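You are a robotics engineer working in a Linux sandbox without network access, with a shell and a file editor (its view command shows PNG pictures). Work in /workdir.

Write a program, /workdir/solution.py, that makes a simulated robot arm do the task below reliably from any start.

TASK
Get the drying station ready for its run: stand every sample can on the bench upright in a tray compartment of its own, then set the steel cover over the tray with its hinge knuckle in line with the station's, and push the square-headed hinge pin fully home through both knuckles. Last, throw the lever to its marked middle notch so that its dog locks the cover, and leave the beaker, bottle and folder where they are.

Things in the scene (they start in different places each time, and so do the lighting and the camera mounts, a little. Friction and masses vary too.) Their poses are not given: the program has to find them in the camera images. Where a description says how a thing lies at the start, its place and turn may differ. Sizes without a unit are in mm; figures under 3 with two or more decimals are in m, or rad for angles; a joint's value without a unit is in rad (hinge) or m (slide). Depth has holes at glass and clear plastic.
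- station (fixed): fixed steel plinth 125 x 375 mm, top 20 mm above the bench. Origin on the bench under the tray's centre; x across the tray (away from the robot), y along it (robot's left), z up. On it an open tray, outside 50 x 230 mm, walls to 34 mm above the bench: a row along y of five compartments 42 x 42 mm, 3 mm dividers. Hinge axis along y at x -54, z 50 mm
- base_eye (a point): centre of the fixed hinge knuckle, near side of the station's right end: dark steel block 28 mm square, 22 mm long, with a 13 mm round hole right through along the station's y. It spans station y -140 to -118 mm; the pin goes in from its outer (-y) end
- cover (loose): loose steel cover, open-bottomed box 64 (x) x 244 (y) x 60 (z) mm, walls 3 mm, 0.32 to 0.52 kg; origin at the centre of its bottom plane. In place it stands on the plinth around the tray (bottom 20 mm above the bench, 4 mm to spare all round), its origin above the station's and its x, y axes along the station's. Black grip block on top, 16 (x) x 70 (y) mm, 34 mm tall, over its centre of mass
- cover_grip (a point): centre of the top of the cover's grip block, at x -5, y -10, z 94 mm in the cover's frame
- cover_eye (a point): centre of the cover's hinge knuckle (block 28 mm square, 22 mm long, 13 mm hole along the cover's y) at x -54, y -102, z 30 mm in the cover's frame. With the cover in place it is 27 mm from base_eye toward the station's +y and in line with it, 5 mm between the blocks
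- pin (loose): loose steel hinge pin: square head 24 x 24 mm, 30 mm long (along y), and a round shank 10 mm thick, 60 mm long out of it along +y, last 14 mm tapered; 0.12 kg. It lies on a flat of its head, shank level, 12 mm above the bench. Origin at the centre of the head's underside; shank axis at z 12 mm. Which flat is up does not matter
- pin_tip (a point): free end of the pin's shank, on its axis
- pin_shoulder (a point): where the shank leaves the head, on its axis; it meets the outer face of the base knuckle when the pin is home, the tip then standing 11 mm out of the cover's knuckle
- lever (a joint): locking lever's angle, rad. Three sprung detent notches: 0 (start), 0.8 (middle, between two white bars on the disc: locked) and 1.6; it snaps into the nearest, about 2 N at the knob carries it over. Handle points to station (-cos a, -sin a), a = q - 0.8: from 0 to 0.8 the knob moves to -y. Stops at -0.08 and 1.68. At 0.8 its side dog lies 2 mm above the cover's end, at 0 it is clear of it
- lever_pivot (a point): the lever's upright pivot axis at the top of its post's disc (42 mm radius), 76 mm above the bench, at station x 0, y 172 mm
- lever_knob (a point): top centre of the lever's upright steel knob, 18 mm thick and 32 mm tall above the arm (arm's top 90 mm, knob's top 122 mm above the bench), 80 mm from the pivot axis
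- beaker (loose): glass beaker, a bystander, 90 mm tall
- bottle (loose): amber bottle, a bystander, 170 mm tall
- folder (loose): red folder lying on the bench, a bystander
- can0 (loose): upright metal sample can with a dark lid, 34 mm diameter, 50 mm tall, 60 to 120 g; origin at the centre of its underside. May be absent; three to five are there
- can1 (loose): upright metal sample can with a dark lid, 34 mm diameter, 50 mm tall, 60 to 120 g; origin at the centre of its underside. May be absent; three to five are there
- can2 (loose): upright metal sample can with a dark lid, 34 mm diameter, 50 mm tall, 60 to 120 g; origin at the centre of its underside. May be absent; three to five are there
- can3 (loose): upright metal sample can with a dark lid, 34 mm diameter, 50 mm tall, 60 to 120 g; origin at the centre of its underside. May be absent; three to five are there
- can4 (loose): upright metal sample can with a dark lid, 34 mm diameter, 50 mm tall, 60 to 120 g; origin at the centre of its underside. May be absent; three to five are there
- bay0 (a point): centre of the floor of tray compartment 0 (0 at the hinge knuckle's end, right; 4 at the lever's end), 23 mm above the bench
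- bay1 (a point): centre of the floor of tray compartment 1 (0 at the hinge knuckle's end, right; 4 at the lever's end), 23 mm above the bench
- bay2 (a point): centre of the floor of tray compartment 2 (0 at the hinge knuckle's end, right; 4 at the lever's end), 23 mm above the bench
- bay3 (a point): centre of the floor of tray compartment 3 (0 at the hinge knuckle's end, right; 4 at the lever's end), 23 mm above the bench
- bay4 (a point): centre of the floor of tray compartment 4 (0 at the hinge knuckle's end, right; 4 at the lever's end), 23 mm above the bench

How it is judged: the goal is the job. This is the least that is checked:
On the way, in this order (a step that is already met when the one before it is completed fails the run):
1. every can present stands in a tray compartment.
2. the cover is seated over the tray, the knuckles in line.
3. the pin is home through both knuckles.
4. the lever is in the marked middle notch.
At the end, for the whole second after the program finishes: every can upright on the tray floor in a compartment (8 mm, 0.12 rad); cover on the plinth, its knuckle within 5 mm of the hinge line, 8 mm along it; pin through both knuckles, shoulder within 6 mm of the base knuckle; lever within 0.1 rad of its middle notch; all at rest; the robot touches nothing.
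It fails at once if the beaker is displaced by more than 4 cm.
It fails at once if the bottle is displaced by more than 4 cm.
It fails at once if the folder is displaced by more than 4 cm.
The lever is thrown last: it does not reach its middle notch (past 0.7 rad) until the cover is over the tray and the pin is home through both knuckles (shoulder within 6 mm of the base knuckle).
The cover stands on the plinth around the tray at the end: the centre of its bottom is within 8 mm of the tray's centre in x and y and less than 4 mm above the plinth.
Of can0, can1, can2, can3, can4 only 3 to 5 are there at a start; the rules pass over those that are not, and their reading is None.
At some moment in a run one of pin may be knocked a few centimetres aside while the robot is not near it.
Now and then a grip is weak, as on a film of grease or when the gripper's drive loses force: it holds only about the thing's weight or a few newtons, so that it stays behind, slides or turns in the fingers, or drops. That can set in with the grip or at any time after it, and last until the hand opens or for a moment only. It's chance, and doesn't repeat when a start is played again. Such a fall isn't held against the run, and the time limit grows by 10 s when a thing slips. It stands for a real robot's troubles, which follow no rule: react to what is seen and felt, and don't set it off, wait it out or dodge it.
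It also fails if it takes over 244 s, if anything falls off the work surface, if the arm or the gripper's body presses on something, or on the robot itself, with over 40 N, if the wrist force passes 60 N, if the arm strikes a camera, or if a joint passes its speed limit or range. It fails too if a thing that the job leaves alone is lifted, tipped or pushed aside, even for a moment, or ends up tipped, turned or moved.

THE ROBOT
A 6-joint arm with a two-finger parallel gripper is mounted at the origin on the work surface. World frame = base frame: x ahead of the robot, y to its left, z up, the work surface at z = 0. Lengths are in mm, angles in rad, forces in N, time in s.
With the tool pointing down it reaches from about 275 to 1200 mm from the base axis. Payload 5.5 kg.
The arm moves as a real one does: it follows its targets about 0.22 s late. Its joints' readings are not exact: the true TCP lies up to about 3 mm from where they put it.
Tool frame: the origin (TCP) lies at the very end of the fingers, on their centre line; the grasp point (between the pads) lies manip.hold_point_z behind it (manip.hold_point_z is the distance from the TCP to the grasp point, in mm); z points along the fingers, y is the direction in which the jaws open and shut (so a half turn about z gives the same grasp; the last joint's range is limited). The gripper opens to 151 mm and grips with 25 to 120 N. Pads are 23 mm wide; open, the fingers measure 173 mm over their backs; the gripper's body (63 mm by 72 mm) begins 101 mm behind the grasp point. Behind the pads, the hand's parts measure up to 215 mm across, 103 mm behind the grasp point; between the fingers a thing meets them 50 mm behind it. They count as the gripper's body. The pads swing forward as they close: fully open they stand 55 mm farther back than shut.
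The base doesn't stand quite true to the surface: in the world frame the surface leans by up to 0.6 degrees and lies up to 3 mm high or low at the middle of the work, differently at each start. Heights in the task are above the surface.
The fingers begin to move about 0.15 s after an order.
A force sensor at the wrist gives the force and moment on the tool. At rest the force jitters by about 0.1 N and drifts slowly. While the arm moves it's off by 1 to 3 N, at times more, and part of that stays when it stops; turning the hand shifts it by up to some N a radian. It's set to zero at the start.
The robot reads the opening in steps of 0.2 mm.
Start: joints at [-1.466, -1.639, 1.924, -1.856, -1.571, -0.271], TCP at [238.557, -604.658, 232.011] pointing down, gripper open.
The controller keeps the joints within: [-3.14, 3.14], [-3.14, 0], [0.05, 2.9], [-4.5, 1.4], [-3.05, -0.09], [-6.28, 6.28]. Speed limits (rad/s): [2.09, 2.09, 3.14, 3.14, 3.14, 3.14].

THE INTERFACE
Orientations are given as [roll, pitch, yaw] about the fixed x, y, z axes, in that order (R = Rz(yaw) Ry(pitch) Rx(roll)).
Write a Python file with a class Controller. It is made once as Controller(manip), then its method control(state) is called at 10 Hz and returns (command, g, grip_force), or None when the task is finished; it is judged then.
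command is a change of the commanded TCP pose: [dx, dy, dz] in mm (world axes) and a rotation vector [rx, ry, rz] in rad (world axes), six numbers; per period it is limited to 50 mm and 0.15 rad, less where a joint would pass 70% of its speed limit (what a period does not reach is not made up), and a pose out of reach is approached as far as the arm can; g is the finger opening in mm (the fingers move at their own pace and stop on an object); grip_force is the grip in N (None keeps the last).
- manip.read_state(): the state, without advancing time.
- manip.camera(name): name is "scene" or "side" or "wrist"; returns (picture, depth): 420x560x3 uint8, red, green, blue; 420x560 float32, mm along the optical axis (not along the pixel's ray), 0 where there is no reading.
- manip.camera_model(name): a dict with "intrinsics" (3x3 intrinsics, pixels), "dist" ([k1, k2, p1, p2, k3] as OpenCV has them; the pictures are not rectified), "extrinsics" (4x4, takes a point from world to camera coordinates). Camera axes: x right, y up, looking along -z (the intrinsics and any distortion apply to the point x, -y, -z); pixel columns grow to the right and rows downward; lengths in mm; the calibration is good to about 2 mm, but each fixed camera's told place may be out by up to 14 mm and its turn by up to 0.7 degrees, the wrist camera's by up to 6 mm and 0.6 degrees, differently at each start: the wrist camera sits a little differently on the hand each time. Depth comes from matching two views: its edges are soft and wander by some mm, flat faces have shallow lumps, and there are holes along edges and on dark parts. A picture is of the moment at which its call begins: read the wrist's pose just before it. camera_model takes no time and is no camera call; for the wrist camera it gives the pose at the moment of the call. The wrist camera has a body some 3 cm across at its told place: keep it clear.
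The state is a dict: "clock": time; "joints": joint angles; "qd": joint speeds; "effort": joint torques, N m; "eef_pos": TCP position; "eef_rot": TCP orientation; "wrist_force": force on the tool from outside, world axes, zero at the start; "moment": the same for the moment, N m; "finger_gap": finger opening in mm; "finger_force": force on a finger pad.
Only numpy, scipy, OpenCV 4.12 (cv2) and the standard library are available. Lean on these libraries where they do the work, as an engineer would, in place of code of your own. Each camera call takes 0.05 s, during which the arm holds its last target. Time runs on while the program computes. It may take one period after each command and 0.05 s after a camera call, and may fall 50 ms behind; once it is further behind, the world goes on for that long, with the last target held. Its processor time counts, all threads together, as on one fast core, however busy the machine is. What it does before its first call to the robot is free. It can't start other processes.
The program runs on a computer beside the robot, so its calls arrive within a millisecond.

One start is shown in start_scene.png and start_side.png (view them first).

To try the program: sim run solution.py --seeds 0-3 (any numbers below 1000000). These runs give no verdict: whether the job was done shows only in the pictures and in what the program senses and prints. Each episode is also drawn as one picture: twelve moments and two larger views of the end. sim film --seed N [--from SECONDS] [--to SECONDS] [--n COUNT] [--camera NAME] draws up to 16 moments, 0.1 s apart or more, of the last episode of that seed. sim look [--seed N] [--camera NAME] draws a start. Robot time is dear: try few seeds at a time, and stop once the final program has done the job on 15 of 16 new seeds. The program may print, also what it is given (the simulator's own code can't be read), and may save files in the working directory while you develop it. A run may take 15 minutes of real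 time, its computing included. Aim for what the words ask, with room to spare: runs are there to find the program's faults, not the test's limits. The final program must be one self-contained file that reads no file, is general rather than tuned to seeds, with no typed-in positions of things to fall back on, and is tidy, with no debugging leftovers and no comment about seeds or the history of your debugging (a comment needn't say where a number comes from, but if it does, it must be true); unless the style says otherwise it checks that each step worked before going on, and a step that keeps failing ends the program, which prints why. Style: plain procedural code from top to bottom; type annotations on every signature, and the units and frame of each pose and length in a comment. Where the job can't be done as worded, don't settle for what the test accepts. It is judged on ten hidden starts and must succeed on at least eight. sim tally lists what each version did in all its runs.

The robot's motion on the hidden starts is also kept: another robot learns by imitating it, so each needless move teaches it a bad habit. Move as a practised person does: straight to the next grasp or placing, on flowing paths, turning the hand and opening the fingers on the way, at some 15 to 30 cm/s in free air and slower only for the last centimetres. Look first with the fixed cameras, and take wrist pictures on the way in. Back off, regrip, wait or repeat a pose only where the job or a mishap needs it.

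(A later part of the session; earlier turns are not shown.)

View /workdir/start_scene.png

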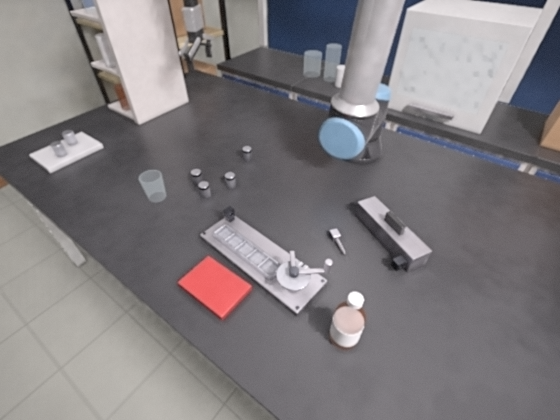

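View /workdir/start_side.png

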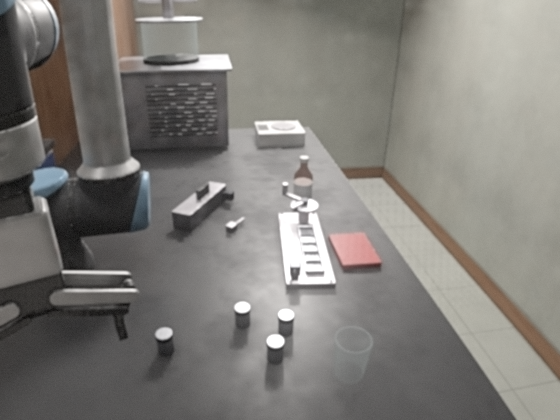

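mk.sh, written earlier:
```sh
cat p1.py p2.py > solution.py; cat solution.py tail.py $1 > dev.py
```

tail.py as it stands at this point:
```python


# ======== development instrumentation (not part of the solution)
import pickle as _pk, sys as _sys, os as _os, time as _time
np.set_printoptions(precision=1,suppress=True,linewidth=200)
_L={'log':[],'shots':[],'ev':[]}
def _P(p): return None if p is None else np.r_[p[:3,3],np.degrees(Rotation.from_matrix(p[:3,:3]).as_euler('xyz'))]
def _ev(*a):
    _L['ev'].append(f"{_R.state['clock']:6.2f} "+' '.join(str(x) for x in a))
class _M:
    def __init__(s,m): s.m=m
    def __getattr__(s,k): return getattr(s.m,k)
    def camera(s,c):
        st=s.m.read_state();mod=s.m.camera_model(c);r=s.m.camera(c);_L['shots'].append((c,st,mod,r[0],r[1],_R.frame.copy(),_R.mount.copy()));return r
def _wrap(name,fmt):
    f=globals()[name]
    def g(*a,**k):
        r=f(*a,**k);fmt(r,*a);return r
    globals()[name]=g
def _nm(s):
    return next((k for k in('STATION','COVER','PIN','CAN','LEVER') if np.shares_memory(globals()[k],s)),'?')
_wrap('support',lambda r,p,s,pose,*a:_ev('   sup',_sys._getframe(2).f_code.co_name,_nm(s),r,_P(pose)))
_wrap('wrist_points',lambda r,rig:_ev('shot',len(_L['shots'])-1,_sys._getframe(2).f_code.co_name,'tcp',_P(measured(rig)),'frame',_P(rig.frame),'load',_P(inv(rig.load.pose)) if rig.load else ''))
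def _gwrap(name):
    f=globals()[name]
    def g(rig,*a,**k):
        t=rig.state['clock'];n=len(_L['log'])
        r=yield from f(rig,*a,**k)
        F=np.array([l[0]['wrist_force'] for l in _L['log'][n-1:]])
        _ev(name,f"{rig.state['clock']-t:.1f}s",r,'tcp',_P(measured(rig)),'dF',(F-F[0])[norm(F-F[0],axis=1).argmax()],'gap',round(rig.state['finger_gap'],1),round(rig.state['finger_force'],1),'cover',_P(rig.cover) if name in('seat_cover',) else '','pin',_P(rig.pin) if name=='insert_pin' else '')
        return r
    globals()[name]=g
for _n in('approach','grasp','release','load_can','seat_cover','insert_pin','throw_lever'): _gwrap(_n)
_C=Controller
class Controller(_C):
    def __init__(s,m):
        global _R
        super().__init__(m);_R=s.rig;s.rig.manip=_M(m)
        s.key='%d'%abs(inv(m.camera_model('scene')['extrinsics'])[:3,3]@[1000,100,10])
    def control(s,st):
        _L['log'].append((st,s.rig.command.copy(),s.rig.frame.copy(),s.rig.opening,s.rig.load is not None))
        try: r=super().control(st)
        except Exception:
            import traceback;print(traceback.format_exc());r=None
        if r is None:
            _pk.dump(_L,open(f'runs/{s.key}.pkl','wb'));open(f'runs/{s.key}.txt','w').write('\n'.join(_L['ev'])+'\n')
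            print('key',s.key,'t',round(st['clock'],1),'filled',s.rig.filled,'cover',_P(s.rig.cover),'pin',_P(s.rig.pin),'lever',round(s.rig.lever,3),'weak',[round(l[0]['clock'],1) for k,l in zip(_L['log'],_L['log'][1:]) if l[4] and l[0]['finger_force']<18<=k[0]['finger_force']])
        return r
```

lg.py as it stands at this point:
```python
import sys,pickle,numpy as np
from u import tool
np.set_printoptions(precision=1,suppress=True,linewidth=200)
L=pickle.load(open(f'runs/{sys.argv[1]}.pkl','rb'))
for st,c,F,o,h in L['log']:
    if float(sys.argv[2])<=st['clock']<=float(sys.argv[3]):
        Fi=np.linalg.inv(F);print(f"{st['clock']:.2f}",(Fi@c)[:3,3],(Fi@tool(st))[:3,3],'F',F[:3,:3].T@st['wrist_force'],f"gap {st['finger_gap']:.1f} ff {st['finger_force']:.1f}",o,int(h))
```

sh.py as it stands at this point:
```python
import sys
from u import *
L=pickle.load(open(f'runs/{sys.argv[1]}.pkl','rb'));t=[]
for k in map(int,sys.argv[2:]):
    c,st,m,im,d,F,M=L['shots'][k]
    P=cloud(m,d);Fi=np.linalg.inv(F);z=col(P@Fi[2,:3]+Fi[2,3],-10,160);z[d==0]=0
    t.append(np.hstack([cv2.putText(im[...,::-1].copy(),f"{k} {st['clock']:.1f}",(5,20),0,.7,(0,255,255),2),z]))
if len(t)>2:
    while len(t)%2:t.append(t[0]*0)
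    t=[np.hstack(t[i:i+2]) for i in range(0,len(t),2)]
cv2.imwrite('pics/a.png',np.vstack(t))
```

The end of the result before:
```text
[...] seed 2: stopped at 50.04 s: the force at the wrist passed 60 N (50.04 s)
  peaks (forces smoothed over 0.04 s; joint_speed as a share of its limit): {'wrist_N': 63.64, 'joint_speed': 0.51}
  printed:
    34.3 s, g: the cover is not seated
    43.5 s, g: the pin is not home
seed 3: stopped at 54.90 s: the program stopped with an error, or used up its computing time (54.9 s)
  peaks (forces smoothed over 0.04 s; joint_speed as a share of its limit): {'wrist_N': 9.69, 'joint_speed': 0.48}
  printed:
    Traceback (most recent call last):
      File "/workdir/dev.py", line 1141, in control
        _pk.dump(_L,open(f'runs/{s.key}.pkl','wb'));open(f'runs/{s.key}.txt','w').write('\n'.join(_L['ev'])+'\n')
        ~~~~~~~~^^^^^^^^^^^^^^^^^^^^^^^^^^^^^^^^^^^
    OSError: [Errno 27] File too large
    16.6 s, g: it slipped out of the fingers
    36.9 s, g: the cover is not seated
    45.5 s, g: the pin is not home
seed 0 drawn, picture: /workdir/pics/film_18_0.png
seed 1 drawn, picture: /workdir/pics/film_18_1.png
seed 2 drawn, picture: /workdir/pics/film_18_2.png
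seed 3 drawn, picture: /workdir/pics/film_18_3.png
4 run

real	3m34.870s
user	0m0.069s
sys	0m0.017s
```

```bash
cd /workdir; rm -rf runs/*; df -h . | tail -1; python3 - <<'E'
s=open('tail.py').read()
def rep(a,b):
    global s
    assert s.count(a)==1,(a,s.count(a))
    s=s.replace(a,b)
rep('''    _L['ev'].append(f"{_R.state['clock']:6.2f} "+' '.join(str(x) for x in a))''','''    _L['f'].write(f"{_R.state['clock']:6.2f} "+' '.join(str(x) for x in a)+'\\n')''')
rep('''_L['shots'].append((c,st,mod,r[0],r[1],_R.frame.copy(),_R.mount.copy()));return r''','''
        with open(f"{_L['d']}/{len(_L['shots'])}.pkl",'wb') as f: _pk.dump((c,st,mod,r[0],r[1],_R.frame.copy(),_R.mount.copy(),{k:v for k,v in vars(_R).items() if k not in('manip','rays','shades','load')},_R.load and vars(_R.load)),f)
        _L['shots'].append(0);return r''')
rep("r=s.m.camera(c);\n","r=s.m.camera(c)\n")
rep("    globals()[name]=g\nfor","    g.__name__=name;globals()[name]=g\nfor")
rep("@[1000,100,10])\n","""@[1000,100,10])
        _L['d']=f'runs/{s.key}';_os.makedirs(_L['d'],exist_ok=True);_L['f']=open(_L['d']+'/ev.txt','w',buffering=1);_L['g']=open(_L['d']+'/log.pkl','wb');print('key',s.key)
""")
rep("        try: r=super","        _pk.dump(_L['log'][-1],_L['g']);_L['g'].flush()\n        try: r=super")
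i=s.index("            _pk.dump(_L,");j=s.index("            print('key',s.key,'t'");s=s[:i]+s[j:]
rep("print('key',s.key,'t'","print('t'")
open('tail.py','w').write(s)
s=open('lg.py').read()
s=s.replace("L=pickle.load(open(f'runs/{sys.argv[1]}.pkl','rb'))","""f=open(f'runs/{sys.argv[1]}/log.pkl','rb');L={'log':[]}
while f.peek(1): L['log'].append(pickle.load(f))""")
open('lg.py','w').write(s)
s=open('sh.py').read()
s=s.replace("L=pickle.load(open(f'runs/{sys.argv[1]}.pkl','rb'));","").replace("L['shots'][k]","pickle.load(open(f'runs/{sys.argv[1]}/{k}.pkl','rb'))[:7]")
open('sh.py','w').write(s)
E
sh mk.sh; time sim run dev.py --seeds 2-2; tail -n 90 runs/*/ev.txt | cut -c1-230
```

View /workdir/pics/film_18_3.png

```text
/dev/vda        252G  2.1G   80G   3% /
seed 2: stopped at 50.03 s: the force at the wrist passed 60 N (50.03 s)
  peaks (forces smoothed over 0.04 s; joint_speed as a share of its limit): {'wrist_N': 60.59, 'joint_speed': 0.51}
  printed:
    key 1129812
    34.3 s, seat_cover: the cover is not seated
    43.5 s, insert_pin: the pin is not home
seed 2 drawn, picture: /workdir/pics/film_19_2.png
1 run
 23.50    sup wrist_points STATION 3238 [-0.8  2.1  0.   0.   0.  -0.1]
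 23.50 shot 26 carry tcp [-151.7 -158.7  125.8 -179.9   -1.   -89.9] frame [ 692.  -119.5   -1.3    0.8    0.2   -7.5] load [  -0.1    0.8   18.8 -180.    -0.8  -90. ]
 23.95    sup find_load CAN 1204 [ -50.6 -114.5  101.8   -0.5   -0.1    0. ]
 23.95    sup wrist_points STATION 2174 [-0.3  1.5  0.   0.   0.  -0.4]
 23.95 shot 27 carry tcp [ -49.5 -115.2  120.7 -179.9   -0.8  -89.6] frame [ 691.8 -118.    -1.7    0.8    0.2   -7.9] load [   0.     0.9   18.9 -180.    -0.3  -90. ]
 25.10 approach 0.9s 0.0 tcp [ -0.1 -89.   43.7 180.   -0.3 -90. ] dF [-1.3 -0.5 -2.1] gap 32.6 30.2 cover  pin 
 25.40 release 0.3s None tcp [  0.  -89.1  42.5 180.   -0.3 -90. ] dF [-0.1  0.2  0.9] gap 48.0 0.0 cover  pin 
 25.40    sup wrist_points STATION 3193 [-0.6  0.1  0.   0.   0.   0.4]
 25.40 shot 28 load_can tcp [  0.1 -89.1  42.9 180.   -0.3 -90.4] frame [ 691.2 -117.8   -2.1    0.9    0.2   -7.5] load 
 25.40    sup load_can CAN 1727 [  0.  -89.7  22.8   0.8  -0.1  -0.8]
 25.40 load_can 6.7s None tcp [  0.1 -89.1  42.9 180.   -0.3 -90.4] dF [-0.7  1.3  7.3] gap 48.0 0.0 cover  pin 
 27.75    sup wrist_points STATION 2311 [-3.2 -0.3  0.   0.   0.  -0.1]
 27.75 shot 29 seat_cover tcp [-168.4  315.6  129.1  179.9    0.  -140. ] frame [ 687.9 -117.7   -4.6    0.8    0.2   -7.6] load 
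 27.75    sup seat_cover COVER 7817 [-241.2  446.9    0.     0.     0.   129.9]
 28.20    sup wrist_points STATION 723 [-2.2 -0.3  0.   0.   0.  -0.3]
 28.20 shot 30 seat_cover tcp [-212.   411.8  121.7  180.     0.1 -139.8] frame [ 685.7 -117.7   -5.3    0.7    0.2   -7.9] load 
 28.20    sup seat_cover COVER 5696 [-242.7  445.9    0.     0.     0.   130.1]
 29.05 approach 0.7s 0.0 tcp [-231.9  448.5   67.4  180.    -0.  -139.9] dF [ 0.5 -0.1 -1.5] gap 39.9 0.0 cover  pin 
 29.55 grasp 1.4s None tcp [-231.4  448.7   66.5 -180.     0.  -139.9] dF [-0.6 -1.2  5.9] gap 13.8 46.8 cover  pin 
 30.35    sup find_load COVER 4425 [-242.5  446.6  134.2   -0.    -0.   130.1]
 30.35    sup wrist_points STATION 728 [0.  0.5 0.  0.  0.  0.3]
 30.35 shot 31 carry tcp [-228.5  449.7  201.4  180.    -0.  -140.2] frame [ 685.7 -117.2   -5.3    0.7    0.2   -7.6] load [ -5.6 -10.4  67.2 180.   -0.   90. ]
 32.00    sup find_load COVER 4549 [-73.2 140.2 199.2   0.3   0.2  35.4]
 32.00    sup wrist_points STATION 797 [ 6.2 -1.8  0.   0.   0.  -0.2]
 32.00 shot 32 carry tcp [ -77.7  129.9  266.4 -179.8   -0.3  125.4] frame [ 691.6 -119.8   -1.9    0.6   -0.1   -7.8] load [ -5.3 -10.6  67.2 180.   -0.1  89.9]
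 32.35    sup find_load COVER 4534 [-36.2  64.8 187.5   0.2   0.1  13.4]
 32.35    sup wrist_points STATION 455 [1.3 2.6 0.  0.  0.  0. ]
 32.35 shot 33 carry tcp [ -39.    53.2  254.8 -179.9   -0.2  103.3] frame [ 691.6 -119.8   -1.9    0.5   -0.1   -7.8] load [ -5.6 -10.4  67.3 180.   -0.   89.9]
 34.00 approach 1.1s 0.0 tcp [  -6.   -10.3   88.1 -179.9   -0.    89.9] dF [0.2 1.3 2.7] gap 13.8 45.4 cover  pin 
 34.30 release 0.3s None tcp [  -5.6  -10.4   87.4 -180.    -0.    89.9] dF [0.1 0.1 3.9] gap 36.1 0.0 cover  pin 
 34.30    sup wrist_points STATION 1767 [ 0.3 17.   0.   0.   0.   0.6]
 34.30 shot 34 seat_cover tcp [ -6.2 -27.4  88.  180.   -0.1  89.4] frame [ 694.2 -103.    -2.4    0.5   -0.1   -7.3] load 
 34.30    sup seat_cover COVER 4939 [ -1.2 -13.3  19.9  -0.1   0.2  -0.1]
 35.65    sup <lambda> COVER 910 [ -0.1   1.2   0.    0.    0.  179.4]
 35.65    sup <lambda> COVER 1110 [-0.1  0.6  0.   0.   0.  -0.3]
 35.65    sup find_cover COVER 1110 [-0.1  0.6  0.   0.   0.  -0.3]
 35.65    sup <lambda> COVER 2941 [  1.1   0.7  18.9  -0.9   5.  179.7]
 35.65    sup <lambda> COVER 2889 [  2.6   1.8  19.4  -1.3   7.2 179.9]
 35.65    sup <lambda> COVER 3062 [  1.2   1.1  19.2  -0.3   2.8 179.2]
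 35.65    sup <lambda> COVER 3069 [  1.5   0.6  19.3  -0.2   3.8 179.4]
 35.65    sup <lambda> COVER 1396 [ -4.6   1.2  20.4   1.5  -0.2 174.9]
 35.65    sup <lambda> COVER 232 [  5.4  -1.   23.2   5.   14.1 178.6]
 35.65    sup <lambda> COVER 1041 [ 2.7 -0.2 21.6 -2.7 -6.9 -1.5]
 35.65    sup <lambda> COVER 2270 [-3.2  0.4 19.9 -1.   1.3 -4.7]
 35.65    sup <lambda> COVER 3604 [ 0.8  1.  19.3  0.2 -1.8 -0.4]
 35.65    sup <lambda> COVER 3663 [ 0.8  0.9 19.4  0.3 -1.3 -0.5]
 35.65    sup <lambda> COVER 3381 [ 1.9  1.1 19.2  0.7 -4.2 -0.4]
 35.65    sup <lambda> COVER 3642 [ 0.4  1.1 18.9  0.9 -0.8 -0.4]
 35.65    sup find_cover COVER 3663 [ 0.8  0.9 19.4  0.3 -1.3 -0.5]
 35.65    sup find_pin PIN 123 [-224.8  119.6    0.     0.     0.    16.8]
 35.65    sup find_pin PIN 189 [-224.3  119.     0.     0.     0.    14.9]
 36.65    sup wrist_points STATION 2454 [ -0.4 -16.8   0.    0.    0.   -0.2]
 36.65 shot 39 look_for_pin tcp [-120.1   66.2  145.7 -180.     0.   104.5] frame [ 691.7 -119.7   -1.9    0.5   -0.1   -7.4] load 
 36.65    sup look_for_pin PIN 442 [-227.   121.2    0.     0.     0.    15.8]
 36.65    sup look_for_pin PIN 421 [-227.   121.2    0.     0.     0.    15.8]
 37.00    sup wrist_points STATION 1887 [-0.5 -1.   0.   0.   0.   0. ]
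 37.00 shot 40 look_for_pin tcp [-187.6  108.2  124.7  179.9    0.   105.5] frame [ 691.1 -120.6   -1.8    0.5   -0.1   -7.4] load 
 37.00    sup look_for_pin PIN 395 [-227.1  121.7    0.     0.     0.    14.6]
 37.00    sup look_for_pin PIN 404 [-227.1  121.7    0.     0.     0.    14.6]
 37.85 approach 0.7s 0.0 tcp [-226.8  120.7    5.8 -180.    -0.   104.6] dF [-0.7  1.4  0.5] gap 38.0 0.0 cover  pin 
 38.25 grasp 1.2s None tcp [-226.4  120.7    4.4  180.     0.   104.6] dF [-1.9 -0.9  7.6] gap 22.5 32.0 cover  pin 
 38.75    sup find_load PIN 772 [-226.2  121.3   53.1   -0.5    0.    14.6]
 38.75    sup wrist_points STATION 1615 [-1.1 -0.9  0.   0.   0.  -0.2]
 38.75 shot 41 carry tcp [-225.3  120.6   58.1 -180.    -0.   104.9] frame [ 689.9 -121.3   -1.8    0.5   -0.1   -7.6] load [ -0.   -0.8   5.  180.   -0.6  90. ]
 39.90    sup find_load PIN 746 [-128.5  -72.3  114.1    0.3    0.1    0. ]
 39.90    sup wrist_points STATION 1065 [ 3.  -8.1  0.   0.   0.   0.3]
 39.90 shot 42 carry tcp [-131.9  -64.2  119.2 -179.9   -0.6   89.8] frame [ 691.8 -129.8   -1.7    0.5   -0.1   -7.3] load [ -0.1  -0.8   5.1 180.   -0.3  90.1]
 40.35    sup find_load PIN 733 [ -82.8 -164.2  109.8   -0.1    0.    -0.1]
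 40.35    sup wrist_points STATION 795 [ 1.9  5.8  0.   0.   0.  -1.1]
 40.35 shot 43 carry tcp [ -81.6 -172.3  114.9 -180.    -0.4   91.1] frame [ 694.4 -124.2   -1.8    0.5   -0.1   -8.4] load [ -0.2  -0.7   5.1 180.   -0.5  90.1]
 41.40 approach 0.8s 0.0 tcp [ -54.3 -225.6   44.2 -180.    -0.5   90.1] dF [-0.1  1.2  1.6] gap 22.5 30.7 cover  pin 
 41.40    sup find_load PIN 791 [ -54.2 -224.5   39.3    0.2    0.     0. ]
 41.40    sup wrist_points STATION 1340 [-2.2  2.8  0.   0.   0.   1.3]
 41.40 shot 44 insert_pin tcp [ -57.2 -227.2   44.5 -180.    -0.5   88.8] frame [ 692.6 -121.1   -2.1    0.5   -0.2   -7.1] load [ -0.1  -1.    5.2 180.   -0.3  90.1]
 43.25 approach 1.9s 0.0 tcp [ -54.3 -155.1   43.  -180.    -0.3   90.1] dF [ 0.3 -1.2  0.2] gap 22.5 30.7 cover  pin 
 43.55 release 0.3s None tcp [ -54.1 -154.2   43.2  180.    -0.3   90.1] dF [-1.  -5.2 -1.1] gap 38.0 0.0 cover  pin 
 43.55    sup wrist_points STATION 1504 [ 0.9 -0.   0.   0.   0.  -0.8]
 43.55 shot 45 look_for_pin tcp [ -52.9 -154.9   43.3  180.    -0.3   90.8] frame [ 693.5 -121.3   -2.3    0.5   -0.1   -7.8] load 
 43.55    sup look_for_pin PIN 449 [ -53.4 -157.2   34.6    4.8   -1.4    0.2]
 45.00    sup find_pin PIN 81 [ -49.  -156.2   35.8  -23.6   -2.8  126.1]
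 45.00    sup find_pin PIN 76 [ -50.2 -155.5   35.7  -25.6    6.2  142.6]
 47.00    sup wrist_points STATION 1773 [0.1 2.4 0.  0.  0.  0.3]
 47.00 shot 50 look_for_pin tcp [ -64.5 -166.3  118.9 -174.3   18.4 -160.9] frame [ 693.9 -118.9    0.3    1.1   -0.1   -7.5] load 
 47.00    sup look_for_pin PIN 588 [ -52.8 -155.    34.8   -3.7    6.7 -179. ]
 47.95    sup wrist_points STATION 1055 [-2.   0.2  0.   0.   0.   0.2]
 47.95 shot 51 look_for_pin tcp [ -56.4 -156.8   96.7 -173.     7.1  -98.7] frame [ 691.9 -118.4   -0.7    1.     0.2   -7.3] load 
 47.95    sup look_for_pin PIN 510 [ -52.9 -155.3   34.7   -4.8    4.3 -178.3]
 48.60 approach 0.4s 0.0 tcp [ -55.8 -157.6   74.9 -175.6    4.8  -88. ] dF [ 1.3 -0.2  0.8] gap 38.0 0.0 cover  pin 
 49.30 approach 0.7s 0.0 tcp [ -53.4 -154.7   39.9 -175.7    4.8  -87.9] dF [-0.  -0.1  1. ] gap 38.0 0.0 cover  pin 
 49.70 grasp 1.8s None tcp [ -53.  -154.8   39.1 -175.7    4.8  -87.9] dF [-1.3 -0.   4.5] gap 22.5 30.7 cover  pin 

real	2m21.334s
user	0m0.072s
sys	0m0.011s
```

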